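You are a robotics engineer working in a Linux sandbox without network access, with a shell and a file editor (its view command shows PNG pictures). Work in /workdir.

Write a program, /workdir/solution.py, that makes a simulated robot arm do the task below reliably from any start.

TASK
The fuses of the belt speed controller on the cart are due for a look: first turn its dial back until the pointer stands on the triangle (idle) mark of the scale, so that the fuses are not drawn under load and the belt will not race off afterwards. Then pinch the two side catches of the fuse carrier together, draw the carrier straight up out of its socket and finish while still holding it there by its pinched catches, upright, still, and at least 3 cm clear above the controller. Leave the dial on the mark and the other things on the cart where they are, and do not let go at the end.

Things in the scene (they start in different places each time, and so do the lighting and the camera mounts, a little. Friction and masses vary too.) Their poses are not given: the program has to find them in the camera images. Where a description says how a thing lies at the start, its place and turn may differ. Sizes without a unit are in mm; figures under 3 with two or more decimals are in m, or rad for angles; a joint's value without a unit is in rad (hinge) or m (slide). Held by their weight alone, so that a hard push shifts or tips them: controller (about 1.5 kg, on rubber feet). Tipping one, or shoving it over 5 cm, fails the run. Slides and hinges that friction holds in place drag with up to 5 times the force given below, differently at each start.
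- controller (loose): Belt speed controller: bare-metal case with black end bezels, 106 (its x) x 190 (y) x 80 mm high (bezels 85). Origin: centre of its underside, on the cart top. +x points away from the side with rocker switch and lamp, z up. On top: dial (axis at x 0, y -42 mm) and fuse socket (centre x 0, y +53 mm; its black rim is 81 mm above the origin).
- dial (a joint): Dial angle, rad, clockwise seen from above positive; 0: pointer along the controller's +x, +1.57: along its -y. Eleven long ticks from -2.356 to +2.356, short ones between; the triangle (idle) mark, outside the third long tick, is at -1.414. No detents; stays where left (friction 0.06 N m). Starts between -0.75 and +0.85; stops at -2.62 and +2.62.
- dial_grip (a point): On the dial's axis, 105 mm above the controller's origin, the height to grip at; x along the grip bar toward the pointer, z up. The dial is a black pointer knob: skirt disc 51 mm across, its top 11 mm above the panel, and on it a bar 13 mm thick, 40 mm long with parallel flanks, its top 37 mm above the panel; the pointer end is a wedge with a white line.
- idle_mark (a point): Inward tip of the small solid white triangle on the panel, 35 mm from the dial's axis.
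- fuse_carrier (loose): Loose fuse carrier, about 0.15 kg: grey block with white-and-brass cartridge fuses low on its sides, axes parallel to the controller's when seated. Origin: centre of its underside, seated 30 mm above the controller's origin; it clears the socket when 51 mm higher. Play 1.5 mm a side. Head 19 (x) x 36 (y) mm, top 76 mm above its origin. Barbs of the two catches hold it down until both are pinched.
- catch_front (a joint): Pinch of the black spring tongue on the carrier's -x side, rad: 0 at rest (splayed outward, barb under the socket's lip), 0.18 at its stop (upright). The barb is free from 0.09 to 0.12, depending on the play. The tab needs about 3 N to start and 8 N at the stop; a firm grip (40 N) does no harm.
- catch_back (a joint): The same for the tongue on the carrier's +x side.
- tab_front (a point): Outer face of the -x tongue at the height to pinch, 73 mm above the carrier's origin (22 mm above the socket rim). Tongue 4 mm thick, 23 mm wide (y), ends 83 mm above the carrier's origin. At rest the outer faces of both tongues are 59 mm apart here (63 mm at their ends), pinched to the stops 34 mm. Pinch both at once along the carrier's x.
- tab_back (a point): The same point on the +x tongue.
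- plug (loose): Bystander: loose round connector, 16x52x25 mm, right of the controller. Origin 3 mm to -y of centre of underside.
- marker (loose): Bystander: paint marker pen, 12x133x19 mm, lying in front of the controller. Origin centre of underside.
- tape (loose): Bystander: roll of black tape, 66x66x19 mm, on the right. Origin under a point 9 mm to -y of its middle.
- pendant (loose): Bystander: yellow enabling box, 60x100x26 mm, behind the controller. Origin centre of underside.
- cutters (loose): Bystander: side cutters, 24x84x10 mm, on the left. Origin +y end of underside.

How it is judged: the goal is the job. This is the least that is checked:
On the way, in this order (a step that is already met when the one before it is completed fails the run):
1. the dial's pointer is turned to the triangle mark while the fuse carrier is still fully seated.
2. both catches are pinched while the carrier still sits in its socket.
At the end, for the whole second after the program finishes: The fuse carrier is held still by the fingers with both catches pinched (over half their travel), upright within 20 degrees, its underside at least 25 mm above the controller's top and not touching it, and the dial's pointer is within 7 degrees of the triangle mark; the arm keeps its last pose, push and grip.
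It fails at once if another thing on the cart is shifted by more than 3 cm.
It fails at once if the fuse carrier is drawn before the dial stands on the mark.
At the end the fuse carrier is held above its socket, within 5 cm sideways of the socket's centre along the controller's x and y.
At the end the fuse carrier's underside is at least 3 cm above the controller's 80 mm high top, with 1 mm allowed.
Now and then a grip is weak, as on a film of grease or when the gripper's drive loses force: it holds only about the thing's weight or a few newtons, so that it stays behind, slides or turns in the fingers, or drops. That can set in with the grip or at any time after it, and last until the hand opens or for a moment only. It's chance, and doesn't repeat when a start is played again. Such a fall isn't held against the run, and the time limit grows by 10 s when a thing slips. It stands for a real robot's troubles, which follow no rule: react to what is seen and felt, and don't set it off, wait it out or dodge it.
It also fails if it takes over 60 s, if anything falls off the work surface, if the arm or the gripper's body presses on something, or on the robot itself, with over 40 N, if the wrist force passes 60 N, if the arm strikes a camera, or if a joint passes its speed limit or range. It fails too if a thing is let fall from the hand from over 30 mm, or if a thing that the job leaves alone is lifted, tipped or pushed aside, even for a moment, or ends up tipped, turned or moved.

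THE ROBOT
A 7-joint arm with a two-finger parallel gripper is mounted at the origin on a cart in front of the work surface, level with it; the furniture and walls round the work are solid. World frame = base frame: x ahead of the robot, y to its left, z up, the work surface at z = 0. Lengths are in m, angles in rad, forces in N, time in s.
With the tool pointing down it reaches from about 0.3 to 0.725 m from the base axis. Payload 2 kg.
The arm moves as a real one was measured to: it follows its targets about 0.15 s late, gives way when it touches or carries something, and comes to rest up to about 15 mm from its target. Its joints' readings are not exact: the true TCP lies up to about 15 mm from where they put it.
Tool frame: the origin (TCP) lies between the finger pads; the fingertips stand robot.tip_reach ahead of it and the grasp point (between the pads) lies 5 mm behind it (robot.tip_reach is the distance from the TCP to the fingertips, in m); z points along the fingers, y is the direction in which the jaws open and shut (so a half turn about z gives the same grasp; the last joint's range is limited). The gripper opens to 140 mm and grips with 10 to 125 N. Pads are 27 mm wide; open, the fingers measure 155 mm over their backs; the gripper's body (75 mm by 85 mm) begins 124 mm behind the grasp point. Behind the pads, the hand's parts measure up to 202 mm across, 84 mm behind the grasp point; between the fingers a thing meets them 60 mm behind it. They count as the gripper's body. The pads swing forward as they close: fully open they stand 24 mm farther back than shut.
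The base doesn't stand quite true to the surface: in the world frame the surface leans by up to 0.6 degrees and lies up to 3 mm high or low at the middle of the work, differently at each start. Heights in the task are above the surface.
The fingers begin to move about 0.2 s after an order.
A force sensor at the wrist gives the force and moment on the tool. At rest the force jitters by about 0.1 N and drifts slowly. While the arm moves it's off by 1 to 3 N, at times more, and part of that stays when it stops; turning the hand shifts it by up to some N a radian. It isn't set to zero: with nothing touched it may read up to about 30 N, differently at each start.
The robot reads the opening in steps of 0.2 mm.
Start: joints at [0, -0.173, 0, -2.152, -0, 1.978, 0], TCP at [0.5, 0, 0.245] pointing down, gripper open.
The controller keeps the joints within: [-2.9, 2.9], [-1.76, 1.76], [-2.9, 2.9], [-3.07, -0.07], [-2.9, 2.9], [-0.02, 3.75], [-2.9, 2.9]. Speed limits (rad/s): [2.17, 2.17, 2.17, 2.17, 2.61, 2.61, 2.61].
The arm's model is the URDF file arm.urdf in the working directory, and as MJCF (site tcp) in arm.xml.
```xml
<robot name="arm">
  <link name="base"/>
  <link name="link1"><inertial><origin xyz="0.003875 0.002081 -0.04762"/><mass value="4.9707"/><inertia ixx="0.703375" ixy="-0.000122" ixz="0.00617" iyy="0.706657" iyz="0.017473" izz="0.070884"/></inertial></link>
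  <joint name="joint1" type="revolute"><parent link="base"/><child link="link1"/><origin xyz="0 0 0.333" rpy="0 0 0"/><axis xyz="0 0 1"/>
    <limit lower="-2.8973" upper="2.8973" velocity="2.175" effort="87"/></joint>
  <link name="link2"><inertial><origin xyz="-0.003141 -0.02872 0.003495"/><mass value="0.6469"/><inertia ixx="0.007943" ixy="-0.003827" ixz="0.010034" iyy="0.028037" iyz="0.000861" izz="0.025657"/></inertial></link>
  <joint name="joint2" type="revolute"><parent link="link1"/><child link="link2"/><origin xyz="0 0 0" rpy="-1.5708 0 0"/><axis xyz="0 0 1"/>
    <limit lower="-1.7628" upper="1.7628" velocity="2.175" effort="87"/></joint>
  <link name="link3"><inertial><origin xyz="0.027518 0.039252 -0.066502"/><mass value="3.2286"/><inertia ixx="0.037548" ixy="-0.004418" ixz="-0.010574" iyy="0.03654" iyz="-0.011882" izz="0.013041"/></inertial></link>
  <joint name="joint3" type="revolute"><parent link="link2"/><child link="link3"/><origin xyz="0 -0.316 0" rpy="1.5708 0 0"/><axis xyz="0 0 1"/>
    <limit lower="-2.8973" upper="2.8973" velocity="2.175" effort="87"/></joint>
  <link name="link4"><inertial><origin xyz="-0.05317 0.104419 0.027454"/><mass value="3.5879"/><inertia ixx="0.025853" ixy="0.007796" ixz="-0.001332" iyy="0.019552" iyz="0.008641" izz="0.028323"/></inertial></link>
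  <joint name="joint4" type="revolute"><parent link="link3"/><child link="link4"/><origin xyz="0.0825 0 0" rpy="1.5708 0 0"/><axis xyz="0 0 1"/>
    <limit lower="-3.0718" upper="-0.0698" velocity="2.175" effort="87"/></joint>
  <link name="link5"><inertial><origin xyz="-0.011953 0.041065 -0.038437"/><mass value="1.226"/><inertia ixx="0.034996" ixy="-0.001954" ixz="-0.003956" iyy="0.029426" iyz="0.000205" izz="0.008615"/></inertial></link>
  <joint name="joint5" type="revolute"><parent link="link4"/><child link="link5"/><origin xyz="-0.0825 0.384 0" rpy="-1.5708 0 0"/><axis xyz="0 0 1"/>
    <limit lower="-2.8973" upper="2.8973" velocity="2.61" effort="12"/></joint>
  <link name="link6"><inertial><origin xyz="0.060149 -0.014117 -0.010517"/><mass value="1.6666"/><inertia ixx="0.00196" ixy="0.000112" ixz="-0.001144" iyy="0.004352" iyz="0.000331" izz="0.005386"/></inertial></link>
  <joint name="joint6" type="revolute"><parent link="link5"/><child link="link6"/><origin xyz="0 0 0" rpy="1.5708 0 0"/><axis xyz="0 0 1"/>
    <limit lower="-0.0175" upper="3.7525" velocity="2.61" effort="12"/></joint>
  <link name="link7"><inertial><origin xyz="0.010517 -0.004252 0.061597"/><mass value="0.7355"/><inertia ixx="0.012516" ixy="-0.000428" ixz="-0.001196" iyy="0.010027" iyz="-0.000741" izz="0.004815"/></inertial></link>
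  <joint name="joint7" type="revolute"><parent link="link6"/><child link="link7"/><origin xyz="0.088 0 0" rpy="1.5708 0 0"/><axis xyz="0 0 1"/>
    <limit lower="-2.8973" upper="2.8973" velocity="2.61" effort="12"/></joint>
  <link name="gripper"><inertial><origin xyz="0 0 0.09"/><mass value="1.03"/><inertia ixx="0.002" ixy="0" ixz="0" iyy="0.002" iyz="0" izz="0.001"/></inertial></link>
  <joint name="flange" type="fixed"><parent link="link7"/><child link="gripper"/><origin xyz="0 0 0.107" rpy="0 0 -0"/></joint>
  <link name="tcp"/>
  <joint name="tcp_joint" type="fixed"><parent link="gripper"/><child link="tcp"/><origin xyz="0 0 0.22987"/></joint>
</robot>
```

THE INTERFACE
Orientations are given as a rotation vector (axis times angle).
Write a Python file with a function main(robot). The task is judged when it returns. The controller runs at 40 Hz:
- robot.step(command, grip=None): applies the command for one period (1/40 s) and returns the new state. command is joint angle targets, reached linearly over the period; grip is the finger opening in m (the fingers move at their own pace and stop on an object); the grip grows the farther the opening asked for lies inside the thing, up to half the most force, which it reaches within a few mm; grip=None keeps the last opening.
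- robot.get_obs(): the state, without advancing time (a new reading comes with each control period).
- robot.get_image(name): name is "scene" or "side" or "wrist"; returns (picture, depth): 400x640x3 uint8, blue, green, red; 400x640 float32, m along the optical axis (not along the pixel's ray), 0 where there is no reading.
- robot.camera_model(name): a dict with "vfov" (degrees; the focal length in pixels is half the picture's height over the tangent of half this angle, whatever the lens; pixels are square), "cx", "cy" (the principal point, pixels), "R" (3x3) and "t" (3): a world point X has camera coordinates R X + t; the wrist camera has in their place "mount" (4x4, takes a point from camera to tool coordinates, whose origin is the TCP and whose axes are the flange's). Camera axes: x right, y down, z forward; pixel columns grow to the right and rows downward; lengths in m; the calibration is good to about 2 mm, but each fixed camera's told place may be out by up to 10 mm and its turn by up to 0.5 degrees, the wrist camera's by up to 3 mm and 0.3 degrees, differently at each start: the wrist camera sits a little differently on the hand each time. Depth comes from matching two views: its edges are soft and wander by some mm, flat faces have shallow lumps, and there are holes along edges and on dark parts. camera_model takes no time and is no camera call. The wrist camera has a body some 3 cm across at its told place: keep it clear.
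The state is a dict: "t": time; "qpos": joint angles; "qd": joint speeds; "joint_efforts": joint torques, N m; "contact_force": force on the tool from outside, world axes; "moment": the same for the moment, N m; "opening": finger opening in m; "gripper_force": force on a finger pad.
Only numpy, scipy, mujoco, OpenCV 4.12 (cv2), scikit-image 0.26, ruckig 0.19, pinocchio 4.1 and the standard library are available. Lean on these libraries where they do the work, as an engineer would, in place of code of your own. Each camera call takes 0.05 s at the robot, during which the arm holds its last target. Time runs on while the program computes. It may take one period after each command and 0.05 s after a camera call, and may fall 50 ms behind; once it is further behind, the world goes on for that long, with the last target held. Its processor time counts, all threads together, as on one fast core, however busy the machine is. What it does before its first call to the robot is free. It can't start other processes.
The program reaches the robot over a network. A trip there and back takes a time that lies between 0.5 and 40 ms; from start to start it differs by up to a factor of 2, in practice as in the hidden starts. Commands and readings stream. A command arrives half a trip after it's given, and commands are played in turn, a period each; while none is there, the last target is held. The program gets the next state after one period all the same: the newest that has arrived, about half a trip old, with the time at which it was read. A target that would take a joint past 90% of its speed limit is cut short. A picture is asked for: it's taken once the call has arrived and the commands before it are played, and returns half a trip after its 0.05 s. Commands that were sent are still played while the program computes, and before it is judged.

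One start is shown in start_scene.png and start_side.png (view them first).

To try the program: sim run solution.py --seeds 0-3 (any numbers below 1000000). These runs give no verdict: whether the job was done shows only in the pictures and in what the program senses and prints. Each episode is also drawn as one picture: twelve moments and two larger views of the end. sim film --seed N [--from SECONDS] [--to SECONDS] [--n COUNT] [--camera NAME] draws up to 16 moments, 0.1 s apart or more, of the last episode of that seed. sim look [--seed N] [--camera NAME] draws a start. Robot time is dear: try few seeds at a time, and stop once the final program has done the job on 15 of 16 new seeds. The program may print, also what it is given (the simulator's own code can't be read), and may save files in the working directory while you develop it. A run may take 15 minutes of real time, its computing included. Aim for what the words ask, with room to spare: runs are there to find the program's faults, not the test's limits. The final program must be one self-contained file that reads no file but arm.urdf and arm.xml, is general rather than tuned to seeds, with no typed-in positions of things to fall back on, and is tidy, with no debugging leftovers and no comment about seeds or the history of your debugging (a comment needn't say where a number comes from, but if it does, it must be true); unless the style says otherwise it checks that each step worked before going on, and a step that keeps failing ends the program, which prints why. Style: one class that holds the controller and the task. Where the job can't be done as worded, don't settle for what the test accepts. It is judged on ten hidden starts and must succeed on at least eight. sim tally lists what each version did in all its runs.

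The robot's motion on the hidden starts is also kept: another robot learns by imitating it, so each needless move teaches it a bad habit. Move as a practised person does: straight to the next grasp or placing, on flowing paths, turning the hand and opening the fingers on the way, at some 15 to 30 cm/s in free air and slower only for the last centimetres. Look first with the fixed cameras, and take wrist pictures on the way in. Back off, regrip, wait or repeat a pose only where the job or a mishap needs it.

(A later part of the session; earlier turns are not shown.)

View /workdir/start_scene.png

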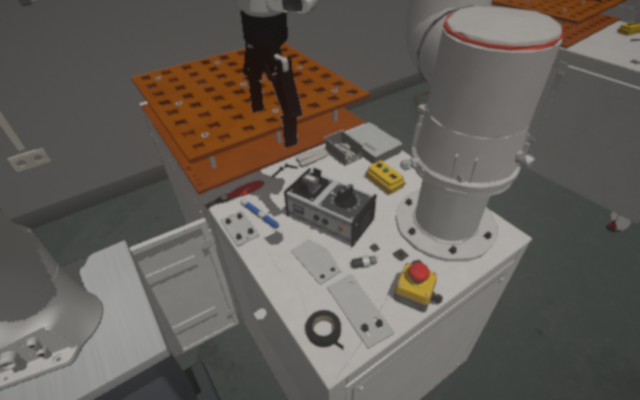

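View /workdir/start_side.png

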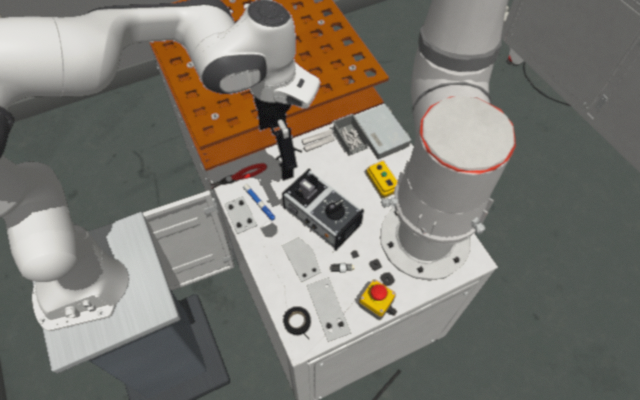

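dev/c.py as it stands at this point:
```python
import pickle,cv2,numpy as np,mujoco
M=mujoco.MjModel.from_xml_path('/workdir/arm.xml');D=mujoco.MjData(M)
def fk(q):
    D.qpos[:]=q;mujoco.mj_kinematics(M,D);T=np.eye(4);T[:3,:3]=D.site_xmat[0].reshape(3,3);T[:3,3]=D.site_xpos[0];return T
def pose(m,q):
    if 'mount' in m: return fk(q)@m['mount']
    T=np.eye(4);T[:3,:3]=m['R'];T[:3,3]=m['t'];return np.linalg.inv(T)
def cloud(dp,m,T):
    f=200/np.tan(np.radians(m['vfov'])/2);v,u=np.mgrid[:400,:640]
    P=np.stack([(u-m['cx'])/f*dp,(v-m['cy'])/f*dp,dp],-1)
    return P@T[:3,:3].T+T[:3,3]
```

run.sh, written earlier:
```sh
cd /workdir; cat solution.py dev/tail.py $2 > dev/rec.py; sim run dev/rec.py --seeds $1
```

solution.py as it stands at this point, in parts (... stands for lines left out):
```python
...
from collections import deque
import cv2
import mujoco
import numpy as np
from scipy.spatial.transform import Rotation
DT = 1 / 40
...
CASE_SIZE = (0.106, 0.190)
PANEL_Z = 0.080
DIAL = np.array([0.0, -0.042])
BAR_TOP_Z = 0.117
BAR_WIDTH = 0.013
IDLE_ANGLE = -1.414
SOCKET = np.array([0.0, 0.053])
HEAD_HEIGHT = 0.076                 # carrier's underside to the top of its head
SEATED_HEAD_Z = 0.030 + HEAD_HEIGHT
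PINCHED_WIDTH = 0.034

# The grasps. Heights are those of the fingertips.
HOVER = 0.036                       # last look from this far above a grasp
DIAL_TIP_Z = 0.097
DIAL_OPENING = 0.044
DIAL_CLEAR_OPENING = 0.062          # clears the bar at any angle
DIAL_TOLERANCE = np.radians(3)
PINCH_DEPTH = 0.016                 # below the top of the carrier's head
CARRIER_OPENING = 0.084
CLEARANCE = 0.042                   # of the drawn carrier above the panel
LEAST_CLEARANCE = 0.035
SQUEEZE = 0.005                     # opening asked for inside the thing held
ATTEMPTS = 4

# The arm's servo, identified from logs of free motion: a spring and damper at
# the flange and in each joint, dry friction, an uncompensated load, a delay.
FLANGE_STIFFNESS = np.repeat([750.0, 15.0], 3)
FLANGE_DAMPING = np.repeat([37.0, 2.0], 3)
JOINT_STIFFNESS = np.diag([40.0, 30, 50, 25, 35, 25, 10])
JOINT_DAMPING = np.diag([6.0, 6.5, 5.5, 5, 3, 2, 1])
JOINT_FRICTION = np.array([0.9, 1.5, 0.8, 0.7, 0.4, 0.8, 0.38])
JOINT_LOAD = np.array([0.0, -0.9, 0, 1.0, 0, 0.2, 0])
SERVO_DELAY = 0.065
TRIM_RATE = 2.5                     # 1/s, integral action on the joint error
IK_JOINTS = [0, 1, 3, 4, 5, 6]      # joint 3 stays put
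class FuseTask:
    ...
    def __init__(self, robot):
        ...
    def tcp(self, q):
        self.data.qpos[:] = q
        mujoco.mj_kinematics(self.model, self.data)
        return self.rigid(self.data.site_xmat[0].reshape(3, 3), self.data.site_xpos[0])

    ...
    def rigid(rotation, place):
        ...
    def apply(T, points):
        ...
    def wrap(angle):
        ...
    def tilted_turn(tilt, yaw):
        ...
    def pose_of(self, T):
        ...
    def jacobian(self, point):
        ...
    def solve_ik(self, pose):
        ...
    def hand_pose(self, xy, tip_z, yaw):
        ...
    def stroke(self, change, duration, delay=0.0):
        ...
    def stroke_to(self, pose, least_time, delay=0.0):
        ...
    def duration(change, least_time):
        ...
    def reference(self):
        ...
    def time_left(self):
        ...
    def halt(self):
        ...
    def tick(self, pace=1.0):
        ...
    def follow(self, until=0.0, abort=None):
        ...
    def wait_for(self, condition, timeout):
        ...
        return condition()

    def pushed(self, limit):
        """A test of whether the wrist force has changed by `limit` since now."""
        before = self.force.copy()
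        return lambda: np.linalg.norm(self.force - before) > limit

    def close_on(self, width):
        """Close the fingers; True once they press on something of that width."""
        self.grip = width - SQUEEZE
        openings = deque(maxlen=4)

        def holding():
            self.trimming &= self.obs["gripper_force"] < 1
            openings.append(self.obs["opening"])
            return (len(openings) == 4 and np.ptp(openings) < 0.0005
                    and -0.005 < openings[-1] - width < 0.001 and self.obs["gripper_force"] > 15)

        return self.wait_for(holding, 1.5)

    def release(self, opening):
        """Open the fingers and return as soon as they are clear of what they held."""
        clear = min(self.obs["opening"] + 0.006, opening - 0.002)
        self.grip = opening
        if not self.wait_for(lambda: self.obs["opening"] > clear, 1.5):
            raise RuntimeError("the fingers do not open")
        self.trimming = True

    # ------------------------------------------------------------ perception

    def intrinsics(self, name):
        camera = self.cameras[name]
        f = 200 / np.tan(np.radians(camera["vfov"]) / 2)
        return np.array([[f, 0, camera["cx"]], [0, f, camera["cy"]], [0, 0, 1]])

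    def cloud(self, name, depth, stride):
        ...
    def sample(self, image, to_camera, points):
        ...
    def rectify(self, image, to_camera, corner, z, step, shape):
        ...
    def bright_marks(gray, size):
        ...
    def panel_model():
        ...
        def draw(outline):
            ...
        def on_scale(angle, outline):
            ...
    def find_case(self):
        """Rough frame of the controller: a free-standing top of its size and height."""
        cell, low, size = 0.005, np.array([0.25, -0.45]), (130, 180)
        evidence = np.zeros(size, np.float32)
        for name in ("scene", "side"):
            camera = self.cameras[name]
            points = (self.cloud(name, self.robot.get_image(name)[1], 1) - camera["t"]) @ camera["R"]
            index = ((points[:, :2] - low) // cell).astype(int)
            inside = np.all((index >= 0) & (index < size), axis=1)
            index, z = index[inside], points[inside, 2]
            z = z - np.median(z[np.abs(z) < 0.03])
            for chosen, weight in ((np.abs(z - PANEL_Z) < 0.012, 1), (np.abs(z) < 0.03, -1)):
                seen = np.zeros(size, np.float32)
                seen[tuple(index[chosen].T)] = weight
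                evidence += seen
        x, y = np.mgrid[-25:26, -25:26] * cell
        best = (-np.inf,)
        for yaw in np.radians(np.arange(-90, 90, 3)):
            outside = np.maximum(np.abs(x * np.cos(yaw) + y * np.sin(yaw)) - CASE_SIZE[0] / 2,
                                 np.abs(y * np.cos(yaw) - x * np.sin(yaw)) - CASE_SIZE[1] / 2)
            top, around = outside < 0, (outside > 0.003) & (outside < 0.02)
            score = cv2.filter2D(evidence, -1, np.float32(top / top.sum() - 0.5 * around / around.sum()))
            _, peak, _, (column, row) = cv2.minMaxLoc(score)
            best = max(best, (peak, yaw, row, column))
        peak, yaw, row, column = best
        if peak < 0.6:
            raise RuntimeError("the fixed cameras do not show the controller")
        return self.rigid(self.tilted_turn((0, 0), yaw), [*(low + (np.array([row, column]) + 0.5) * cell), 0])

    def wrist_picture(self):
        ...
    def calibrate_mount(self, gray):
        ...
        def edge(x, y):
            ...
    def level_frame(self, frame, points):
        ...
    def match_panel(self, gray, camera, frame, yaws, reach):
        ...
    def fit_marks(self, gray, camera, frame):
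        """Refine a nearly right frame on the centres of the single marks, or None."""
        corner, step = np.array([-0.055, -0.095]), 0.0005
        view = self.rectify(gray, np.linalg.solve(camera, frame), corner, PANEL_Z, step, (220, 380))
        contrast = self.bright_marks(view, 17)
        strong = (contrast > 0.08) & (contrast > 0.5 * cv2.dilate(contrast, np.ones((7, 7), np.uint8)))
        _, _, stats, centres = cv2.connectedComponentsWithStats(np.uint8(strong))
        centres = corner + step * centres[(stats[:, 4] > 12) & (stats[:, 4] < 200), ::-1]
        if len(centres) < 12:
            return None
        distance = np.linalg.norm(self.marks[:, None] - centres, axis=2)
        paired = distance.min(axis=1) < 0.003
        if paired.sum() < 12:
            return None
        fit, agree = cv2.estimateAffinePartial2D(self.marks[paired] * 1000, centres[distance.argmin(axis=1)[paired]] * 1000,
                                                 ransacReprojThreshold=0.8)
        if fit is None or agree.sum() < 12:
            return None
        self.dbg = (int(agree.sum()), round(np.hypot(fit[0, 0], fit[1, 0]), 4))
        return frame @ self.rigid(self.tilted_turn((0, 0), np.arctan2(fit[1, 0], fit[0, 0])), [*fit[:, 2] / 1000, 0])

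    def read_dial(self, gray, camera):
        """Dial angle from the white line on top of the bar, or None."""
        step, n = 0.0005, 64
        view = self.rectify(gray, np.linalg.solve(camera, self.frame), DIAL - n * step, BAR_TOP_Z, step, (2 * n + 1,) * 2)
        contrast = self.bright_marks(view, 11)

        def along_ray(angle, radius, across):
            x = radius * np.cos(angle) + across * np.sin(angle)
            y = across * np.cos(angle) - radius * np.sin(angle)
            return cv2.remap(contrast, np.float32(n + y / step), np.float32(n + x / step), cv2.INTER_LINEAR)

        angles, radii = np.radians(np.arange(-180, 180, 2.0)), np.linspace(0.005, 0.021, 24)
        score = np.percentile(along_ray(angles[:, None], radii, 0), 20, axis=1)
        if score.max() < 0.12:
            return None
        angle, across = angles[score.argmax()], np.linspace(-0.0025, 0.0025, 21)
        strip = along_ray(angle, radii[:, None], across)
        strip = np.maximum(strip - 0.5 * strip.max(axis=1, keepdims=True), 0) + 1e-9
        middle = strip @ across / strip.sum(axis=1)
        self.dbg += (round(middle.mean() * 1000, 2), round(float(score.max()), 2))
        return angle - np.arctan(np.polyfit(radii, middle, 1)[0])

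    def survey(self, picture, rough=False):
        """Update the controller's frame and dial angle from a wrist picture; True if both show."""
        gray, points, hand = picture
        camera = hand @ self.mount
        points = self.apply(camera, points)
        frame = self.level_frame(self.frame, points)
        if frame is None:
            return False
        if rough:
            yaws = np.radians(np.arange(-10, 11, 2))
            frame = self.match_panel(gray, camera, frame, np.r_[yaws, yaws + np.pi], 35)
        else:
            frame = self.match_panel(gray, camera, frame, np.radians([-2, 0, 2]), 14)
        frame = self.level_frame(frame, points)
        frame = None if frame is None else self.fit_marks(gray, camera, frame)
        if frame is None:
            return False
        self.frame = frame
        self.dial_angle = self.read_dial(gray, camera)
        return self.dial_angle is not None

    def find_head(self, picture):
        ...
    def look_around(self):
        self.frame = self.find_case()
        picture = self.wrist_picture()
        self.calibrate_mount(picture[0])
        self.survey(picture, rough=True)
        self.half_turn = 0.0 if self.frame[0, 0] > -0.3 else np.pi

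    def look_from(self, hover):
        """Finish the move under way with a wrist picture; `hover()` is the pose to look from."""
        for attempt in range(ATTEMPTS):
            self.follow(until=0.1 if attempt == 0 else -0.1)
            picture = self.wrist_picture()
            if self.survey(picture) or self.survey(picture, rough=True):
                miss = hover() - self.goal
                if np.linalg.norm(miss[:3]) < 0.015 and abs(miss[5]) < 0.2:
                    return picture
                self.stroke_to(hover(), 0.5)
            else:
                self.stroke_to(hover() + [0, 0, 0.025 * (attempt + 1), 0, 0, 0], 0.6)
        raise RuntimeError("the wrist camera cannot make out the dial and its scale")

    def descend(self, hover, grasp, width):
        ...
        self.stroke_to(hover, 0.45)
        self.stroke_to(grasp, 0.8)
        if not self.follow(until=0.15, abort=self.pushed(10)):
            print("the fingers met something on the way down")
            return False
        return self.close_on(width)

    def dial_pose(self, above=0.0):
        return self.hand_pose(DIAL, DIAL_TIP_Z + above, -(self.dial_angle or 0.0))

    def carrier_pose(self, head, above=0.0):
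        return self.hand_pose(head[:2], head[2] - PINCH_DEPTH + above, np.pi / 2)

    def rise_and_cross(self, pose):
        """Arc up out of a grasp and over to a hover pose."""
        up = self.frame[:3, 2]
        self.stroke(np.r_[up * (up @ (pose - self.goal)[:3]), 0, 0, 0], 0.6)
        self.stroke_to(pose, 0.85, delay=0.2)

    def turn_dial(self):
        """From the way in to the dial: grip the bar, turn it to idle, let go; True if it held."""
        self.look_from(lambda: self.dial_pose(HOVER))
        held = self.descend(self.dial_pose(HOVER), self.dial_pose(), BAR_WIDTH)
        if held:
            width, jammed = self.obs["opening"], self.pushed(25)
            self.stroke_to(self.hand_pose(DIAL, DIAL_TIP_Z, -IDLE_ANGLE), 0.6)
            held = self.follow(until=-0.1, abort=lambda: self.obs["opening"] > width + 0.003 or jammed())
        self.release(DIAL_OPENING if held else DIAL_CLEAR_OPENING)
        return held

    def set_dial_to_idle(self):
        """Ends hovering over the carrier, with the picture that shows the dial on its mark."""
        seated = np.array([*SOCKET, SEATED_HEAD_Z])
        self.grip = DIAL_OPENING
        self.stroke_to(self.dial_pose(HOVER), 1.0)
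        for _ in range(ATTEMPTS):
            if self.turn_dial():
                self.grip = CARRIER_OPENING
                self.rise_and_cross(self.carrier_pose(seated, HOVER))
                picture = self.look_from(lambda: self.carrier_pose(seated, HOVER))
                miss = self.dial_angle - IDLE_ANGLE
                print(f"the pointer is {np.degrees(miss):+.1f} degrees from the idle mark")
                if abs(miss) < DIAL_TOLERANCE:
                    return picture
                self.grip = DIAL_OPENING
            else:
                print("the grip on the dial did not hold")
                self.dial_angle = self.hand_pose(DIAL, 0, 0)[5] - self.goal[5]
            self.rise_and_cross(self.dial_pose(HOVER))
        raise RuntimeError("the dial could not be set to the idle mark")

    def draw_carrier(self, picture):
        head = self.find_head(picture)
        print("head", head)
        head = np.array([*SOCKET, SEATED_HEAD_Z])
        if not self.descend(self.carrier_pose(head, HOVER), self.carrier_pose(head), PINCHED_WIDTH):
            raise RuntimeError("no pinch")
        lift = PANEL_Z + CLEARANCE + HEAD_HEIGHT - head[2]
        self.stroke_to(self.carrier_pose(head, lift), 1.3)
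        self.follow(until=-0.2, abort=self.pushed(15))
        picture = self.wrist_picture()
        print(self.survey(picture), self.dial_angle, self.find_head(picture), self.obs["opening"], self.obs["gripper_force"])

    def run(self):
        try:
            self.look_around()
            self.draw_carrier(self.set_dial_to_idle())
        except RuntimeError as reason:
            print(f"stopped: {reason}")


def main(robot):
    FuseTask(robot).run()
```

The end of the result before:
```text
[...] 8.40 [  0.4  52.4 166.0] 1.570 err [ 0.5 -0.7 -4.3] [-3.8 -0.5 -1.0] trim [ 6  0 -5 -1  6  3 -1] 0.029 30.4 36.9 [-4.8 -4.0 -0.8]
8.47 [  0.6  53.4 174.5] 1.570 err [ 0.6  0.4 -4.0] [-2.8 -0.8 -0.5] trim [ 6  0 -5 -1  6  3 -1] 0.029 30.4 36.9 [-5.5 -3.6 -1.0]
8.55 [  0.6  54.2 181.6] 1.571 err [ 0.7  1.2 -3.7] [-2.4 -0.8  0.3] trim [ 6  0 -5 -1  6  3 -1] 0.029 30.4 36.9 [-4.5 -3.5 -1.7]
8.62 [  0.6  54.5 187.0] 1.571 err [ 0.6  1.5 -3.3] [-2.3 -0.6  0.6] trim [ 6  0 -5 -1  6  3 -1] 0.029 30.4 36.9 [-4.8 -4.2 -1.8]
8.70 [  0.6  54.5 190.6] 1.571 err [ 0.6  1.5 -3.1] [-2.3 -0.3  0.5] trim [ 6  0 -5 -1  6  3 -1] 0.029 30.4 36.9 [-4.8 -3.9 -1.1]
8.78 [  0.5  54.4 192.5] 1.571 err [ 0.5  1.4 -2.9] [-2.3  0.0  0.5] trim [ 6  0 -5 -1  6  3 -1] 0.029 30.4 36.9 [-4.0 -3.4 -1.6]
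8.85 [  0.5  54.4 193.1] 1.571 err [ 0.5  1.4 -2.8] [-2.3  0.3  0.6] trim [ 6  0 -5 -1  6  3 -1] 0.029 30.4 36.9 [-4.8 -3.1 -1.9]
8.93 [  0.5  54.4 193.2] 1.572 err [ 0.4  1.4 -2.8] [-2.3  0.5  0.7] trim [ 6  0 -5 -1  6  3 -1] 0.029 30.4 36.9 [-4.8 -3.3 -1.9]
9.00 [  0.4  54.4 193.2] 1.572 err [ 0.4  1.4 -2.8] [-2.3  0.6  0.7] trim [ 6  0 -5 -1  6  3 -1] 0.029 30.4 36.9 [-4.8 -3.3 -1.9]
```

```bash
cd /workdir; sed -i 's/^JOINT_FRICTION = .*/JOINT_FRICTION = np.array([1.05, 1.75, 0.9, 0.8, 0.7, 0.82, 0.38])/; s/^JOINT_DAMPING = .*/JOINT_DAMPING = np.diag([6.3, 6.6, 5.4, 5.3, 3, 2.2, 1.2])/' solution.py
cat > dev/cal.py <<'E'

def calrun(t):
    t.look_around();t.grip=.11;rng=np.random.default_rng(int(abs(t.obs['contact_force'][0])*1000))
    for i in range(26):
        p=t.hand_pose([rng.uniform(-.05,.01),rng.uniform(-.03,.07)],rng.uniform(.15,.25),[rng.uniform(-.5,.4),rng.uniform(1.2,1.7)][i//7%2])
        p[3:5]+=rng.uniform(-.04,.04,2)
        t.stroke_to(p,.7);t.follow(until=-.3);t.wrist_picture()
FuseTask.run=calrun
E
sh dev/run.sh 2,5 dev/cal.py; ls data
```

```text
seed 2: ran (31.77 s, 0.63 s of it while the program computed)
  peaks (forces smoothed over 0.04 s; joint_speed as a share of its limit): {'wrist_N': 2.19, 'joint_speed': 0.82}
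  printed:
      survey 0.54 True [ 0.603  -0.0296  0.0093 -0.0159 -0.0207  0.0813] -0.59142439052581 [23.0, 1.0002, -0.17, 0.96]
    tag 388 mount [-2.084   1.0179 -0.7094]
seed 5: ran (32.6 s, 0.66 s of it while the program computed)
  peaks (forces smoothed over 0.04 s; joint_speed as a share of its limit): {'wrist_N': 2.31, 'joint_speed': 0.78}
  printed:
      survey 0.63 True [ 0.6295 -0.0638  0.0095 -0.0155 -0.019   0.1691] 0.006239984187451091 [19.0, 1.0017, -0.17, 0.13]
    tag 795 mount [ 2.2942  1.036  -1.4239]
seed 2 drawn, picture: /workdir/pics/film_12_2.png
seed 5 drawn, picture: /workdir/pics/film_12_5.png
2 run
e0.pk
e1.pk
g0.pk
g1.pk
g2.pk
g3.pk
r388.pk
r669.pk
r750.pk
r795.pk
```

```bash
cd /workdir; cat > dev/kin.py <<'E'
import sys,time;sys.path.insert(0,'/workdir')
from c import *
import solution as S
from scipy.optimize import least_squares
from scipy.spatial.transform import Rotation as Ro
np.set_printoptions(precision=1,suppress=True,linewidth=200)
class Fake:
    tip_reach=.014
    def __init__(s,pics): s.p=pics;s.i=0
    def get_obs(s): return s.p[max(s.i-1,0)][4]
    def camera_model(s,n): return [p[2] for p in s.p if p[0]==n][0]
    def get_image(s,n): s.i+=1;assert s.p[s.i-1][0]==n;return s.p[s.i-1][1]
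sets=[]
for f in ['r388','r795','e0','e1']:
    log,pics=pickle.load(open(f'data/{f}.pk','rb'));r=Fake(pics);t=S.FuseTask(r);t.frame=t.find_case();rows=[]
    ts=np.array([l[2]['t'] for l in log]);Q=np.array([l[2]['qpos'] for l in log])
    for j in range(2,len(pics)):
        t.obs=pics[j][4];p=t.wrist_picture()
        if j==2:t.calibrate_mount(p[0])
        t.dbg=();ok=t.survey(p,j==2) or t.survey(p,True)
        if f[0]=='r':print(f,j,ok,t.pose_of(t.frame)*1000,t.dial_angle,[float(x) for x in t.dbg])
        if ok: rows.append((pics[j][4]['qpos'],np.linalg.inv(p[2]@t.mount)@t.frame,np.vstack([pics[0][3]['qpos'],Q[ts<=pics[j][4]['t']]]),pics[j][4]['joint_efforts']))
    sets.append((t.mount,t.frame,rows))
pickle.dump(sets,open('data/kin.pk','wb'))
E
python dev/kin.py
cat > dev/kin2.py <<'E'
from c import *
from scipy.optimize import least_squares
np.set_printoptions(precision=1,suppress=True,linewidth=200)
sets=pickle.load(open('data/kin.pk','rb'))
def X(p):
    T=np.eye(4);T[:3,:3]=cv2.Rodrigues(np.array(p[3:6]))[0];T[:3,3]=p[:3];return T
def play(H,w=.002):
    y=H[0].copy()
    for q in H: y=np.clip(y,q-w,q+w)
    return (H[-1]-y)/w
C=X([0,0,.08,0,0,0])
def fit(ss,useb,usec=0,uo=1):
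    st=[[play(r[2]) for r in s[2]] for s in ss]
    def res(p,pr=True):
        out=[]
        for k,(mount,F,rows) in enumerate(ss):
            a=p[21+12*k:33+12*k]
            for (q,Z,H,E),s in zip(rows,st[k]):
                Dl=np.linalg.inv(F@C@X(a[:6]))@fk(q+uo*p[:7]+useb*p[7:14]*s+usec*p[14:21]*E*.01)@X(a[6:])@mount@Z@C
                out.append(np.r_[Dl[:3,3]/.0004,cv2.Rodrigues(Dl[:3,:3])[0].ravel()/.002])
            if pr:out.append(a[6:]/[.001,.001,.001,.003,.003,.003])
        if pr:out.append(p[:21]/.03)
        return np.concatenate(out)
    r=least_squares(res,np.zeros(21+12*len(ss)));e=res(r.x,False).reshape(-1,6)*[.4,.4,.4,2,2,2]
    print('b',useb,'c',usec,'rms',e.std(0).round(2),'off',r.x[:7]*1e3,'back',r.x[7:14]*1e3,'comp',r.x[14:21]*1e3)
    for k in range(len(ss)):print('    mount',r.x[27+12*k:33+12*k]*1e3,'frame',(ss[k][1]@C@X(r.x[21+12*k:27+12*k]))[:3,2:].T.ravel()*1e3)
for ss in (sets[:1],sets[1:2],sets):
    fit(ss,0,0,0);fit(ss,0);fit(ss,1);fit(ss,1,1);print()
E
python dev/kin2.py
```

```text
r388 2 True [603.  -29.6   9.3 -15.9 -20.7  81.3] -0.5914351795558546 [23.0, 1.0002, -0.17, 0.96]
r388 3 True [600.8 -32.4   8.  -16.4 -18.9  82.3] -0.5913118508769237 [24.0, 1.0009, -0.29, 0.96]
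r388 4 True [601.5 -31.9   8.7 -16.8 -18.8  82.8] -0.5913651302670339 [24.0, 1.0011, 0.21, 0.88]
r388 5 True [604.8 -30.3   9.8 -13.6 -21.8  81.8] -0.5975280374277242 [15.0, 1.0, -0.19, 1.02]
r388 6 True [602.1 -32.7   8.7 -19.  -18.7  81.6] -0.5856827199873533 [20.0, 1.0022, -0.02, 0.83]
r388 7 True [604.6 -32.2   9.4 -16.5 -21.6  81.6] -0.590014442739032 [23.0, 1.0003, 0.12, 0.96]
r388 8 True [601.3 -34.    7.7 -16.1 -18.7  82. ] -0.5841875563903575 [26.0, 1.0008, 0.14, 0.98]
r388 9 True [600.3 -35.1   7.6 -18.8 -18.7  79.5] -0.596831506356147 [25.0, 1.0011, -0.0, 0.68]
r388 10 True [600.4 -32.1   7.7 -19.3 -15.7  85.4] -0.5836011291380091 [25.0, 1.0021, -0.28, 0.93]
r388 11 True [599.6 -33.6   7.7 -21.3 -16.   81.2] -0.5915306738101571 [27.0, 1.0009, -0.23, 0.69]
r388 12 True [598.1 -33.9   6.6 -20.  -13.6  83.3] -0.5790115126462136 [24.0, 1.0019, -0.31, 0.79]
r388 13 True [603.3 -32.7   9.5 -19.1 -16.1  80.5] -0.5901433532187885 [26.0, 1.0001, -0.11, 1.03]
r388 14 True [604.4 -32.8  10.3 -19.  -17.3  80.9] -0.5790570178668926 [22.0, 1.0008, 0.0, 1.13]
r388 15 True [599.6 -33.8   7.5 -21.5 -15.3  79.7] -0.572981434823911 [25.0, 1.0013, -0.21, 0.72]
r388 16 True [603.4 -33.    9.2 -18.3 -17.2  82.5] -0.5905571073702842 [26.0, 1.0009, -0.06, 1.08]
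r388 17 True [603.8 -33.5   9.1 -16.4 -21.8  80.2] -0.5698594378779269 [20.0, 1.0014, 0.74, 0.29]
r388 18 True [604.8 -34.5   9.3 -16.4 -21.3  77.7] -0.5846045654827667 [20.0, 1.0005, 0.15, 1.01]
r388 19 True [601.8 -34.3   8.  -17.1 -20.1  78.8] -0.5958837354457578 [25.0, 1.0017, -0.0, 0.64]
r388 20 False [605.5 -31.3   9.4 -12.9 -20.8  83.6] None [14.0, 0.9994]
r388 21 True [600.3 -32.7   7.8 -17.1 -16.6  81.8] -0.583247240132444 [25.0, 1.0013, 0.05, 0.81]
r388 22 False [604.6 -28.4   9.1 -11.6 -22.8  85.1] None [15.0, 0.9999]
r388 23 True [605.  -27.8   9.6 -10.2 -23.6  87.4] -0.5900736897695315 [12.0, 1.0003, 0.04, 1.16]
r388 24 True [604.9 -32.3   9.6 -18.7 -18.8  80.1] -0.5876756863174601 [24.0, 1.0017, -0.03, 0.99]
r388 25 True [602.  -30.9   8.6 -20.2 -17.3  84.8] -0.5828770030171987 [19.0, 1.0013, -0.26, 1.0]
r388 26 True [599.9 -36.8   7.8 -22.4 -16.4  78.9] -0.5829428140290565 [28.0, 1.0008, 0.09, 0.96]
r388 27 True [603.6 -34.2   9.4 -19.4 -15.9  79.8] -0.5897354705197182 [23.0, 1.0015, -0.04, 0.96]
r388 28 True [603.8 -28.9   9.2 -16.6 -17.9  85.3] -0.5881764313941008 [25.0, 1.0016, -0.08, 1.11]
r795 2 True [629.5 -63.8   9.5 -15.5 -19.  169.1] 0.006362574574754049 [19.0, 1.0017, -0.17, 0.13]
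r795 3 True [627.3 -70.4   8.3 -18.8 -17.5 166.7] 0.6564982628822327 [24.0, 1.002, 0.25, 0.79]
r795 4 True [625.6 -67.1   7.2 -17.5 -16.3 170.1] 0.6515720242801074 [19.0, 1.0023, 0.18, 0.7]
r795 5 True [629.1 -66.1   8.6 -16.  -18.7 170.6] 0.6501448435339523 [15.0, 1.0024, 0.32, 0.8]
r795 6 False [627.7 -66.1   8.3 -16.  -15.7 172.2] None [20.0, 1.0035]
r795 7 True [622.9 -68.4   5.9 -19.7 -13.1 169.7] 0.6626287770031413 [22.0, 1.0023, -0.05, 0.77]
r795 8 True [623.4 -71.4   6.3 -22.4 -11.8 165.7] 0.6371701674885503 [25.0, 1.0025, 0.09, 0.68]
r795 9 True [626.2 -69.8   7.2 -20.7 -15.7 167.4] 0.6509205692290135 [21.0, 1.0035, 0.17, 0.88]
r795 10 True [623.5 -69.9   6.8 -23.8 -12.4 167.2] 0.660292374405471 [27.0, 1.0027, -0.14, 0.94]
r795 11 True [622.  -68.2   5.5 -21.5 -13.  170.2] 0.6417859691410231 [23.0, 1.0028, -0.06, 1.07]
r795 12 True [623.9 -67.3   6.6 -21.9 -15.2 171. ] 0.6512459041101331 [28.0, 1.0035, -0.06, 0.98]
r795 13 True [628.9 -68.5   9.  -17.2 -16.  167.5] 0.6479006303895719 [27.0, 1.0021, 0.28, 0.73]
r795 14 True [627.3 -70.8   8.2 -20.6 -16.8 165.3] 0.6477336563328415 [28.0, 1.0017, 0.23, 0.82]
r795 15 True [625.3 -67.4   7.3 -19.5 -15.5 170.1] 0.6470132686153222 [28.0, 1.0031, 0.09, 0.86]
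r795 16 True [627.7 -66.5   8.8 -19.3 -16.1 170.7] 0.6470980760526357 [27.0, 1.0021, 0.19, 0.8]
r795 17 True [624.3 -68.8   6.8 -17.8 -12.9 170.1] 0.6583796910027233 [24.0, 1.0021, 0.16, 0.78]
r795 18 True [623.1 -68.5   5.9 -19.9 -13.4 170. ] 0.6453410124864125 [22.0, 1.0045, -0.04, 1.07]
r795 19 True [629.1 -66.1   8.9 -13.9 -19.8 168.7] 0.6537568238003606 [15.0, 1.0013, 0.47, 0.69]
r795 20 True [624.  -70.1   6.6 -19.6 -13.  169.4] 0.6603458824037735 [16.0, 1.0022, 0.19, 0.78]
r795 21 True [628.1 -67.5   8.  -16.8 -17.2 169.8] -2.1715693390737116 [18.0, 1.0031, 0.6, 0.15]
r795 22 True [627.9 -69.5   8.3 -19.1 -16.6 167.8] 0.6347315240562441 [22.0, 1.0029, -0.09, 1.01]
r795 23 True [629.2 -68.3   9.  -18.  -17.5 168.1] -2.2966364660123655 [18.0, 1.0026, -0.56, 0.14]
r795 24 True [629.2 -69.1   9.3 -19.4 -16.5 167.4] 0.6459579555227337 [27.0, 1.0021, 0.27, 0.73]
r795 25 True [628.9 -68.4   8.8 -18.2 -18.5 169.5] 0.6469720102142019 [26.0, 1.0014, -0.13, 0.76]
r795 26 True [628.6 -67.1   8.8 -17.8 -16.5 168.3] 0.6464151922769801 [26.0, 1.0018, 0.18, 0.79]
r795 27 True [624.9 -68.4   7.2 -20.4 -12.6 168.4] 0.6606667919236051 [27.0, 1.0028, -0.04, 0.9]
r795 28 True [625.6 -70.1   7.5 -20.2 -15.  166.4] 0.6510412120688682 [28.0, 1.0024, 0.07, 0.89]
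Traceback (most recent call last):
  File "/workdir/dev/kin2.py", line 11, in <module>
    C=X([0,0,.08,0,0,0])
  File "/workdir/dev/kin2.py", line 6, in X
    T=np.eye(4);T[:3,:3]=cv2.Rodrigues(np.array(p[3:6]))[0];T[:3,3]=p[:3];return T
                         ~~~~~~~~~~~~~^^^^^^^^^^^^^^^^^^
cv2.error: OpenCV(4.12.0) /io/opencv/modules/calib3d/src/calibration_base.cpp:151: error: (-210:Unsupported format or combination of formats) The matrices must have 32f or 64f data type in function 'Rodrigues'
```

```bash
cd /workdir; sed -i 's/np.array(p\[3:6\])/np.array(p[3:6],float)/' dev/kin2.py; python dev/kin2.py
```

```text
b 0 c 0 rms [1.  1.5 0.9 1.9 2.4 2.2] off [0. 0. 0. 0. 0. 0. 0.] back [0. 0. 0. 0. 0. 0. 0.] comp [0. 0. 0. 0. 0. 0. 0.]
    mount [-0.3 -0.   0.9 -2.   1.6 34.9] frame [-20.3  18.  999.6 600.2 -32.4  87.7]
b 0 c 0 rms [0.1 0.1 0.1 1.  1.  0.7] off [ 0.   6.9  5.3 -5.1 31.4 -5.9 28.8] back [ 0.  0. -0.  0.  0.  0.  0.] comp [ 0.  0.  0.  0. -0. -0.  0.]
    mount [-0.2 -0.2 -0.1 -3.5  0.2  0.3] frame [  -2.2   -9.1 1000.   592.6  -16.8   80.7]
b 1 c 0 rms [0.1 0.1 0.1 1.  1.  0.7] off [-0.   7.3  4.5 -4.8 31.5 -5.8 28.7] back [-0.  -0.1 -0.1 -0.1 -0.1  0.   0.1] comp [ 0. -0. -0.  0. -0.  0. -0.]
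    mount [-0.2 -0.2 -0.1 -3.5  0.3  0.3] frame [  -2.2   -9.1 1000.   592.7  -17.2   80.5]
b 1 c 1 rms [0.1 0.1 0.1 1.  1.  0.7] off [ 0.   7.2  4.5 -2.2 31.7 -5.3 28.7] back [-0.1 -0.  -0.1  0.  -0.   0.   0.1] comp [  5.8   0.5  -0.  -12.6 -10.1  -2.7  -1. ]
    mount [-0.1 -0.2 -0.  -3.5  0.3  0.3] frame [  -2.4   -9.2 1000.   592.6  -17.2   80.5]

b 0 c 0 rms [1.  1.1 1.1 1.5 3.  1.6] off [0. 0. 0. 0. 0. 0. 0.] back [0. 0. 0. 0. 0. 0. 0.] comp [0. 0. 0. 0. 0. 0. 0.]
    mount [-0.2  0.2 -1.   0.8  1.7 40.2] frame [-16.1  17.7 999.7 624.1 -67.9  88.6]
b 0 c 0 rms [0.1 0.1 0.1 0.8 1.1 0.5] off [-0.   8.6  4.7 -2.3 32.4 -7.9 29.8] back [-0.  0. -0.  0.  0. -0. -0.] comp [-0. -0.  0. -0.  0. -0.  0.]
    mount [-0.4 -0.  -0.2 -1.3  0.6  0.3] frame [  0.6 -11.8 999.9 617.7 -51.8  79.6]
b 1 c 0 rms [0.1 0.1 0.1 0.8 1.  0.5] off [  0.   10.4   5.1  -0.1  32.3 -10.7  29.7] back [ 0.1 -0.   0.2 -0.  -0.2 -0.2  0. ] comp [ 0. -0.  0.  0. -0. -0. -0.]
    mount [-0.4 -0.1 -0.1 -1.2  0.6  0.3] frame [  3.1 -12.  999.9 617.1 -51.6  79.2]
b 1 c 1 rms [0.1 0.1 0.1 0.8 1.  0.5] off [ -0.   15.9   5.1   2.6  32.1 -10.5  29.9] back [ 0.1 -0.   0.2 -0.  -0.2 -0.2  0. ] comp [ 0.7  4.9 -2.7 -2.   0.9 -0.8  0.2]
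    mount [-0.4 -0.1 -0.1 -1.2  0.6  0.3] frame [  4.4 -11.9 999.9 617.5 -51.7  78. ]

b 0 c 0 rms [1.1 1.4 1.1 1.7 2.5 1.9] off [0. 0. 0. 0. 0. 0. 0.] back [0. 0. 0. 0. 0. 0. 0.] comp [0. 0. 0. 0. 0. 0. 0.]
    mount [-0.3 -0.   0.9 -2.   1.6 34.9] frame [-20.3  18.  999.6 600.2 -32.4  87.7]
    mount [-0.2  0.2 -1.   0.8  1.7 40.2] frame [-16.1  17.7 999.7 624.1 -67.9  88.6]
    mount [ 0.1  0.3 -0.3  2.2 -0.6 31.1] frame [ -7.   26.9 999.6 630.6 -45.8  87.4]
    mount [ 0.6 -0.4 -0.3  5.3 -0.4 31.4] frame [-16.1  20.8 999.7 634.6 -43.5  91.9]
b 0 c 0 rms [0.1 0.1 0.1 0.9 1.2 0.6] off [-0.   7.3  3.2 -3.7 31.5 -7.3 32.5] back [-0.  0.  0.  0. -0. -0.  0.] comp [ 0.  0.  0.  0.  0. -0. -0.]
    mount [-0.2 -0.2 -0.2 -3.5  0.2 -1.7] frame [  -1.9   -9.1 1000.   592.5  -18.1   81.1]
    mount [-0.4 -0.  -0.2 -1.2  0.7 -1. ] frame [  0.1 -10.8 999.9 617.5 -53.2  79.9]
    mount [-0.4  0.2 -0.   0.2 -1.1  1.7] frame [   8.5   -2.4 1000.   624.2  -32.4   80. ]
    mount [-0.1 -0.4 -0.   2.  -0.9  1.4] frame [  -0.8   -7.3 1000.   628.2  -30.3   84.4]
b 1 c 0 rms [0.1 0.1 0.1 0.8 1.2 0.6] off [ 0.   8.3  2.9 -3.2 31.5 -8.1 32.5] back [ 0.   0.  -0.  -0.  -0.2 -0.1  0.1] comp [ 0.  0.  0. -0. -0. -0. -0.]
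    mount [-0.2 -0.2 -0.  -3.5  0.3 -1.9] frame [  -0.6   -9.1 1000.   592.2  -18.2   80.4]
    mount [-0.4 -0.  -0.1 -1.2  0.7 -0.9] frame [  1.5 -10.9 999.9 617.1 -53.3  79.4]
    mount [-0.4  0.2 -0.   0.1 -1.   1.7] frame [  9.8  -2.4 999.9 623.9 -32.6  79.5]
    mount [-0.1 -0.4 -0.   1.9 -0.8  1.5] frame [   0.5   -7.3 1000.   627.8  -30.5   83.9]
b 1 c 1 rms [0.1 0.1 0.1 0.8 1.2 0.6] off [ 0.   5.1  3.  -2.8 31.7 -7.9 32.4] back [ 0.   0.   0.   0.  -0.1 -0.1  0.1] comp [ 7.1 -2.3  0.9 -8.1 -9.3 -1.2 -0.3]
    mount [-0.2 -0.3 -0.  -3.5  0.3 -2. ] frame [  -1.5   -9.2 1000.   591.9  -18.1   81.1]
    mount [-0.4 -0.  -0.1 -1.2  0.7 -0.9] frame [  0.6 -11.  999.9 616.8 -53.2  80. ]
    mount [-0.4  0.2 -0.   0.1 -1.1  1.7] frame [   9.1   -2.5 1000.   623.6  -32.4   80.1]
    mount [-0.1 -0.4 -0.   1.9 -0.9  1.5] frame [  -0.3   -7.4 1000.   627.6  -30.3   84.6]
```

```bash
cd /workdir; python - <<'E'
s=open('solution.py').read()
def rep(a,b,n=1):
    global s
    assert s.count(a)>=1,a
    s=s.replace(a,b)
rep('''DIAL_OPENING = 0.044
DIAL_CLEAR_OPENING = 0.062          # clears the bar at any angle
''','''DIAL_OPENING = 0.058                # clears the bar at any angle
''')
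rep('''CLEARANCE = 0.042                   # of the drawn carrier above the panel
LEAST_CLEARANCE = 0.035
''','''CLEARANCE = 0.044                   # of the drawn carrier above the panel
MOST_SLIP = 0.006                   # of the carrier in the fingers
''')
rep('''ATTEMPTS = 4
''','''FIRM_GRIP = 15.0
ATTEMPTS = 4

# True joint angles less their readings, fitted to wrist pictures from many poses.
JOINT_OFFSETS = np.array([0.0, 0.0073, 0.0032, -0.0037, 0.0315, -0.0073, 0.0325])
''')
rep('self.data.qpos[:] = q\n','self.data.qpos[:] = q + JOINT_OFFSETS\n')
a=s.index('    def close_on');b=s.index('    # ------------------------------------------------------------ perception')
s=s[:a]+'''    def pressing_on(self, width):
        """Whether the fingers press firmly on something of that width; the pads give a little."""
        return -0.005 < self.obs["opening"] - width < 0.001 and self.obs["gripper_force"] > FIRM_GRIP

    def close_on(self, width):
        """Close the fingers; True once they have come to rest on something of that width."""
        self.grip = width - SQUEEZE
        openings = deque(maxlen=3)

        def holding():
            self.trimming &= self.obs["gripper_force"] < 1
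            openings.append(self.obs["opening"])
            return self.pressing_on(width) and np.ptp(openings) < 0.001

        return self.wait_for(holding, 1.0)

    def release(self, opening):
        """Open the fingers and return as soon as they have let go."""
        free = min(self.obs["opening"] + 0.004, opening - 0.002)
        self.grip = opening
        if not self.wait_for(lambda: self.obs["opening"] > free, 1.5):
            raise RuntimeError("the fingers do not open")
        self.trimming = True

'''+s[b:]
rep('self.robot.get_image(name)[1], 1)','self.robot.get_image(name)[1], 1)')
rep('np.arange(-90, 90, 3)','np.arange(-90, 90, 5)')
rep('''yaws = np.radians(np.arange(-10, 11, 2))
            frame = self.match_panel(gray, camera, frame, np.r_[yaws, yaws + np.pi], 35)''','''yaws = np.radians(np.arange(-7.5, 8, 2.5))
            frame = self.match_panel(gray, camera, frame, np.r_[yaws, yaws + np.pi], 30)''')
rep('np.radians([-2, 0, 2]), 14)','[0.0], 12)')
rep('len(centres) < 12','len(centres) < LEAST_MARKS');rep('paired.sum() < 12','paired.sum() < LEAST_MARKS');rep('agree.sum() < 12','agree.sum() < LEAST_MARKS')
rep('PINCHED_WIDTH = 0.034\n','PINCHED_WIDTH = 0.034\nLEAST_MARKS = 10                    # of the panel\'s 30, for a pose to be trusted\n')
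rep('score.max() < 0.12','score.max() < 0.25')
a=s.index('    def look_from');
s=s[:a]+'''    def dial_pose(self, above=0.0):
        return self.hand_pose(DIAL, DIAL_TIP_Z + above, -(self.dial_angle or 0.0))

    def carrier_pose(self, head, above=0.0):
        return self.hand_pose(head[:2], head[2] - PINCH_DEPTH + above, np.pi / 2)

    def fingertips(self):
        """Where the shut fingertips would be now, in the controller's frame."""
        hand = np.linalg.solve(self.frame, self.tcp(self.obs["qpos"]))
        return self.apply(hand, np.array([0, 0, self.robot.tip_reach]))

    def head_for_dial(self):
        """Start toward the dial. If a finger hid it so far, look again on the way."""
        self.stroke_to(self.dial_pose(HOVER), 1.0)
        if self.dial_angle is None:
            self.follow(until=0.55 * self.time_left())
            self.survey(self.wrist_picture(), rough=True)
            self.stroke_to(self.dial_pose(HOVER), self.time_left())

    def rise_and_cross(self, pose):
        """Arc up out of a grasp and over to a hover pose."""
        up = self.frame[:3, 2]
        self.stroke(np.r_[up * (up @ (pose - self.goal)[:3]), 0, 0, 0], 0.55)
        self.stroke_to(pose, 0.8, delay=0.12)

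    def look_on_arrival(self, hover):
        """Take a wrist picture as the move under way nears `hover()`, which follows what is seen."""
        self.follow(until=0.22)
        for attempt in range(1, ATTEMPTS + 1):
            picture = self.wrist_picture()
            if self.survey(picture) or self.survey(picture, rough=True):
                miss = hover() - self.goal
                if np.linalg.norm(miss[:2]) < 0.012 and abs(miss[5]) < 0.2:
                    return picture
                self.stroke_to(hover(), 0.5)
            else:
                self.stroke_to(hover() + [0, 0, 0.025 * attempt, 0, 0, 0], 0.6)
            self.follow()
        raise RuntimeError("the wrist camera cannot make out the dial and its scale")

    def descend_and_grip(self, grasp, width):
        """Line up while starting down, and close the fingers on arrival; True if they hold."""
        up = self.frame[:3, 2]
        down = np.r_[up * (up @ (grasp - self.goal)[:3]), 0, 0, 0]
        self.stroke_to(grasp - down, 0.4)
        self.stroke(down, 0.55 + 6 * np.linalg.norm(down))
        if not self.follow(until=0.15, abort=self.pushed(10)):
            print("the fingers met something on the way down")
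            return False
        return self.close_on(width)

    def turn_dial(self):
        """Grip the bar, turn it to the idle mark and let go; True if the grip held."""
        held = self.descend_and_grip(self.dial_pose(), BAR_WIDTH)
        if held:
            jammed = self.pushed(25)
            self.stroke_to(self.hand_pose(DIAL, DIAL_TIP_Z, -IDLE_ANGLE), 0.6)
            # A bar that stays behind levers the fingers apart.
            held = self.follow(until=0.05, abort=lambda: self.obs["opening"] > BAR_WIDTH + 0.002 or jammed())
        self.release(CARRIER_OPENING if held else DIAL_OPENING)
        return held

    def set_dial_to_idle(self):
        """Ends on arrival over the carrier, with the picture that shows the dial on its mark."""
        self.head_for_dial()
        for _ in range(ATTEMPTS):
            self.grip = DIAL_OPENING
            self.look_on_arrival(lambda: self.dial_pose(HOVER))
            if self.turn_dial():
                self.rise_and_cross(self.carrier_pose(SEATED_HEAD, HOVER))
                picture = self.look_on_arrival(lambda: self.carrier_pose(SEATED_HEAD, HOVER))
                miss = self.dial_angle - IDLE_ANGLE
                print(f"the pointer is {np.degrees(miss):+.1f} degrees from the idle mark")
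                if abs(miss) < DIAL_TOLERANCE:
                    return picture
            else:
                print("the grip on the dial did not hold")
                # Until the next look, take the bar to stand where the hand stopped.
                self.dial_angle = self.hand_pose(DIAL, 0, 0)[5] - self.goal[5]
            self.rise_and_cross(self.dial_pose(HOVER))
        raise RuntimeError("the dial could not be set to the idle mark")

    def lift_carrier(self, head, free_force):
        """Draw the pinched carrier; True if it ends high and still. If not, set it back."""
        tips = self.fingertips()
        over_socket = np.array([SOCKET[0], SOCKET[1] + tips[1] - head[1]])
        in_hand = head[2] - tips[2]

        def pose_for(head_z):
            return self.hand_pose(over_socket, head_z - in_hand, np.pi / 2)

        def trouble():
            return not self.pressing_on(PINCHED_WIDTH) or self.force[2] < free_force[2] - 9

        def slip():
            seen = self.find_head(self.wrist_picture())
            return np.inf if seen is None else in_hand - (seen[2] - self.fingertips()[2])

        self.trimming = True
        self.stroke_to(pose_for(PANEL_Z + CLEARANCE + HEAD_HEIGHT), 1.1)
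        slipped = 0.0
        if self.follow(until=-0.1, abort=trouble):
            self.trimming = False
            slipped = slip()
            if slipped < MOST_SLIP and not self.wait_for(trouble, 0.3):
                first, slipped = slipped, slip()
                if abs(slipped - first) < 0.0005 and not trouble():
                    clearance = self.fingertips()[2] + in_hand - slipped - HEAD_HEIGHT - PANEL_Z
                    print(f"holding the carrier {clearance * 1000:.0f} mm above the controller")
                    print("dbg slip", first, slipped)
                    return True
        print("the carrier slipped or stuck")
        if self.obs["opening"] > self.grip + 0.0006 and slipped < 0.03:
            self.trimming = True
            self.stroke_to(pose_for(SEATED_HEAD[2] + slipped), 0.8)
            self.follow(abort=lambda: self.force[2] > free_force[2] + 8)
        return False

    def draw_carrier(self, picture):
        for _ in range(ATTEMPTS):
            head = self.find_head(picture)
            print("dbg head", head)
            if head is None:
                raise RuntimeError("the carrier does not stand in or on its socket")
            free_force = self.force.copy()
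            if not self.descend_and_grip(self.carrier_pose(head), PINCHED_WIDTH):
                print("the catches are not pinched")
            elif self.lift_carrier(head, free_force):
                return
            self.release(CARRIER_OPENING)
            above = max(HOVER, self.fingertips()[2] - SEATED_HEAD[2] + PINCH_DEPTH)
            self.stroke_to(self.carrier_pose(SEATED_HEAD, above), 0.6)
            picture = self.look_on_arrival(lambda: self.carrier_pose(SEATED_HEAD, above))
        raise RuntimeError("the carrier could not be drawn and held")

    def run(self):
        try:
            self.look_around()
            self.draw_carrier(self.set_dial_to_idle())
        except RuntimeError as reason:
            print(f"stopped: {reason}")


def main(robot):
    FuseTask(robot).run()
'''
rep('SEATED_HEAD_Z = 0.030 + HEAD_HEIGHT','SEATED_HEAD = np.array([*SOCKET, 0.030 + HEAD_HEIGHT])')
open('solution.py','w').write(s)
E
sh dev/run.sh 3-6
```

```text
seed 3: ran (8.47 s, 0.43 s of it while the program computed)
  peaks (forces smoothed over 0.04 s; joint_speed as a share of its limit): {'wrist_N': 12.22, 'joint_speed': 0.7}
  printed:
      survey 0.45 True [ 0.6187 -0.0025 -0.0015  0.0038 -0.0112  0.2631] -0.7175156489300929 [21.0, 1.0012, 0.06, 0.85]
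      survey 1.56 True [ 0.6189 -0.0023 -0.0022  0.0012 -0.0126  0.2684] -0.7065686442539518 [18.0, 1.0038, -0.16, 0.89]
      survey 4.38 True [ 0.6175 -0.0003 -0.0018  0.0064 -0.0099  0.2663] -1.4203089318364706 [28.0, 1.0038, -0.21, 0.83]
    the pointer is -0.4 degrees from the idle mark
    dbg head [0.0003 0.0512 0.1057]
    holding the carrier 45 mm above the controller
    dbg slip 6.912298449322785e-05 5.336939618950931e-05
    tag 960 mount [0.1765 0.3516 1.0548]
seed 4: ran (8.79 s, 0.22 s of it while the program computed)
  peaks (forces smoothed over 0.04 s; joint_speed as a share of its limit): {'wrist_N': 12.76, 'joint_speed': 0.69}
  printed:
      survey 0.3 True [ 0.594  -0.0548  0.005   0.002   0.0021  0.0393] -0.19426165559278274 [19.0, 1.0001, 0.28, 0.82]
      survey 1.41 True [ 0.5939 -0.0556  0.0042  0.0002  0.0056  0.042 ] -0.19749680024088787 [17.0, 1.0008, -0.28, 0.76]
      survey 4.75 True [ 0.5934 -0.0534  0.0045  0.0019  0.0062  0.0426] -1.403799191750257 [27.0, 1.0012, 0.06, 0.87]
    the pointer is +0.6 degrees from the idle mark
    dbg head [0.0005 0.0511 0.1055]
    holding the carrier 45 mm above the controller
    dbg slip -0.0011593810678219435 -0.0008359933810062475
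    tag 659 mount [ 0.7294  0.4467 -3.2325]
seed 5: ran (14.32 s, 0.35 s of it while the program computed)
  peaks (forces smoothed over 0.04 s; joint_speed as a share of its limit): {'wrist_N': 38.27, 'joint_speed': 0.69}
  printed:
      survey 0.3 False [ 0.6178 -0.0522 -0.0004  0.0134 -0.0014  0.1282] None [17.0, 1.0023]
      survey 1.02 True [ 0.6194 -0.0534 -0.0014  0.0113  0.0006  0.1279] 0.6534080047419578 [24.0, 1.002, 0.1, 0.69]
      survey 1.68 True [ 0.6191 -0.0526 -0.0008  0.0134 -0.0018  0.115 ] 0.652518893581758 [21.0, 1.0023, 0.19, 1.0]
      survey 5.92 True [ 0.6171 -0.0508 -0.0004  0.0099  0.0009  0.1291] -1.4125999196292893 [28.0, 1.0033, 0.08, 0.93]
    the pointer is +0.1 degrees from the idle mark
    dbg head [0.0004 0.0514 0.1056]
    the carrier slipped or stuck
      survey 10.23 True [ 0.6176 -0.0521  0.0001  0.0125  0.0007  0.1268] -1.4122576388090422 [25.0, 1.0042, 0.14, 0.88]
    dbg head [0.0013 0.0519 0.1066]
    holding the carrier 174 mm above the controller
    dbg slip -0.12921443165498248 -0.12951340439802955
    tag 795 mount [ 2.2942  1.036  -1.4239]
seed 6: ran (8.35 s, 0.23 s of it while the program computed)
  peaks (forces smoothed over 0.04 s; joint_speed as a share of its limit): {'wrist_N': 12.54, 'joint_speed': 0.7}
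  printed:
      survey 0.31 True [ 0.5927 -0.026   0.0027  0.0038  0.005   0.1704] -0.5481465054390275 [21.0, 1.0043, 0.03, 0.9]
      survey 1.31 True [ 0.592  -0.0256  0.0028  0.0015  0.0055  0.1691] -0.5421402966604467 [18.0, 1.0048, -0.1, 0.93]
      survey 4.29 True [ 0.5915 -0.0256  0.0026  0.0053  0.0073  0.171 ] -1.4011013593658397 [27.0, 1.0044, 0.04, 0.95]
    the pointer is +0.7 degrees from the idle mark
    dbg head [0.0002 0.0516 0.1057]
    holding the carrier 44 mm above the controller
    dbg slip 0.00013185658827791213 0.00020979513708829778
    tag 937 mount [-0.2438  1.0796  1.7518]
seed 3 drawn, picture: /workdir/pics/film_16_3.png
seed 4 drawn, picture: /workdir/pics/film_16_4.png
seed 5 drawn, picture: /workdir/pics/film_16_5.png
seed 6 drawn, picture: /workdir/pics/film_16_6.png
4 run
```

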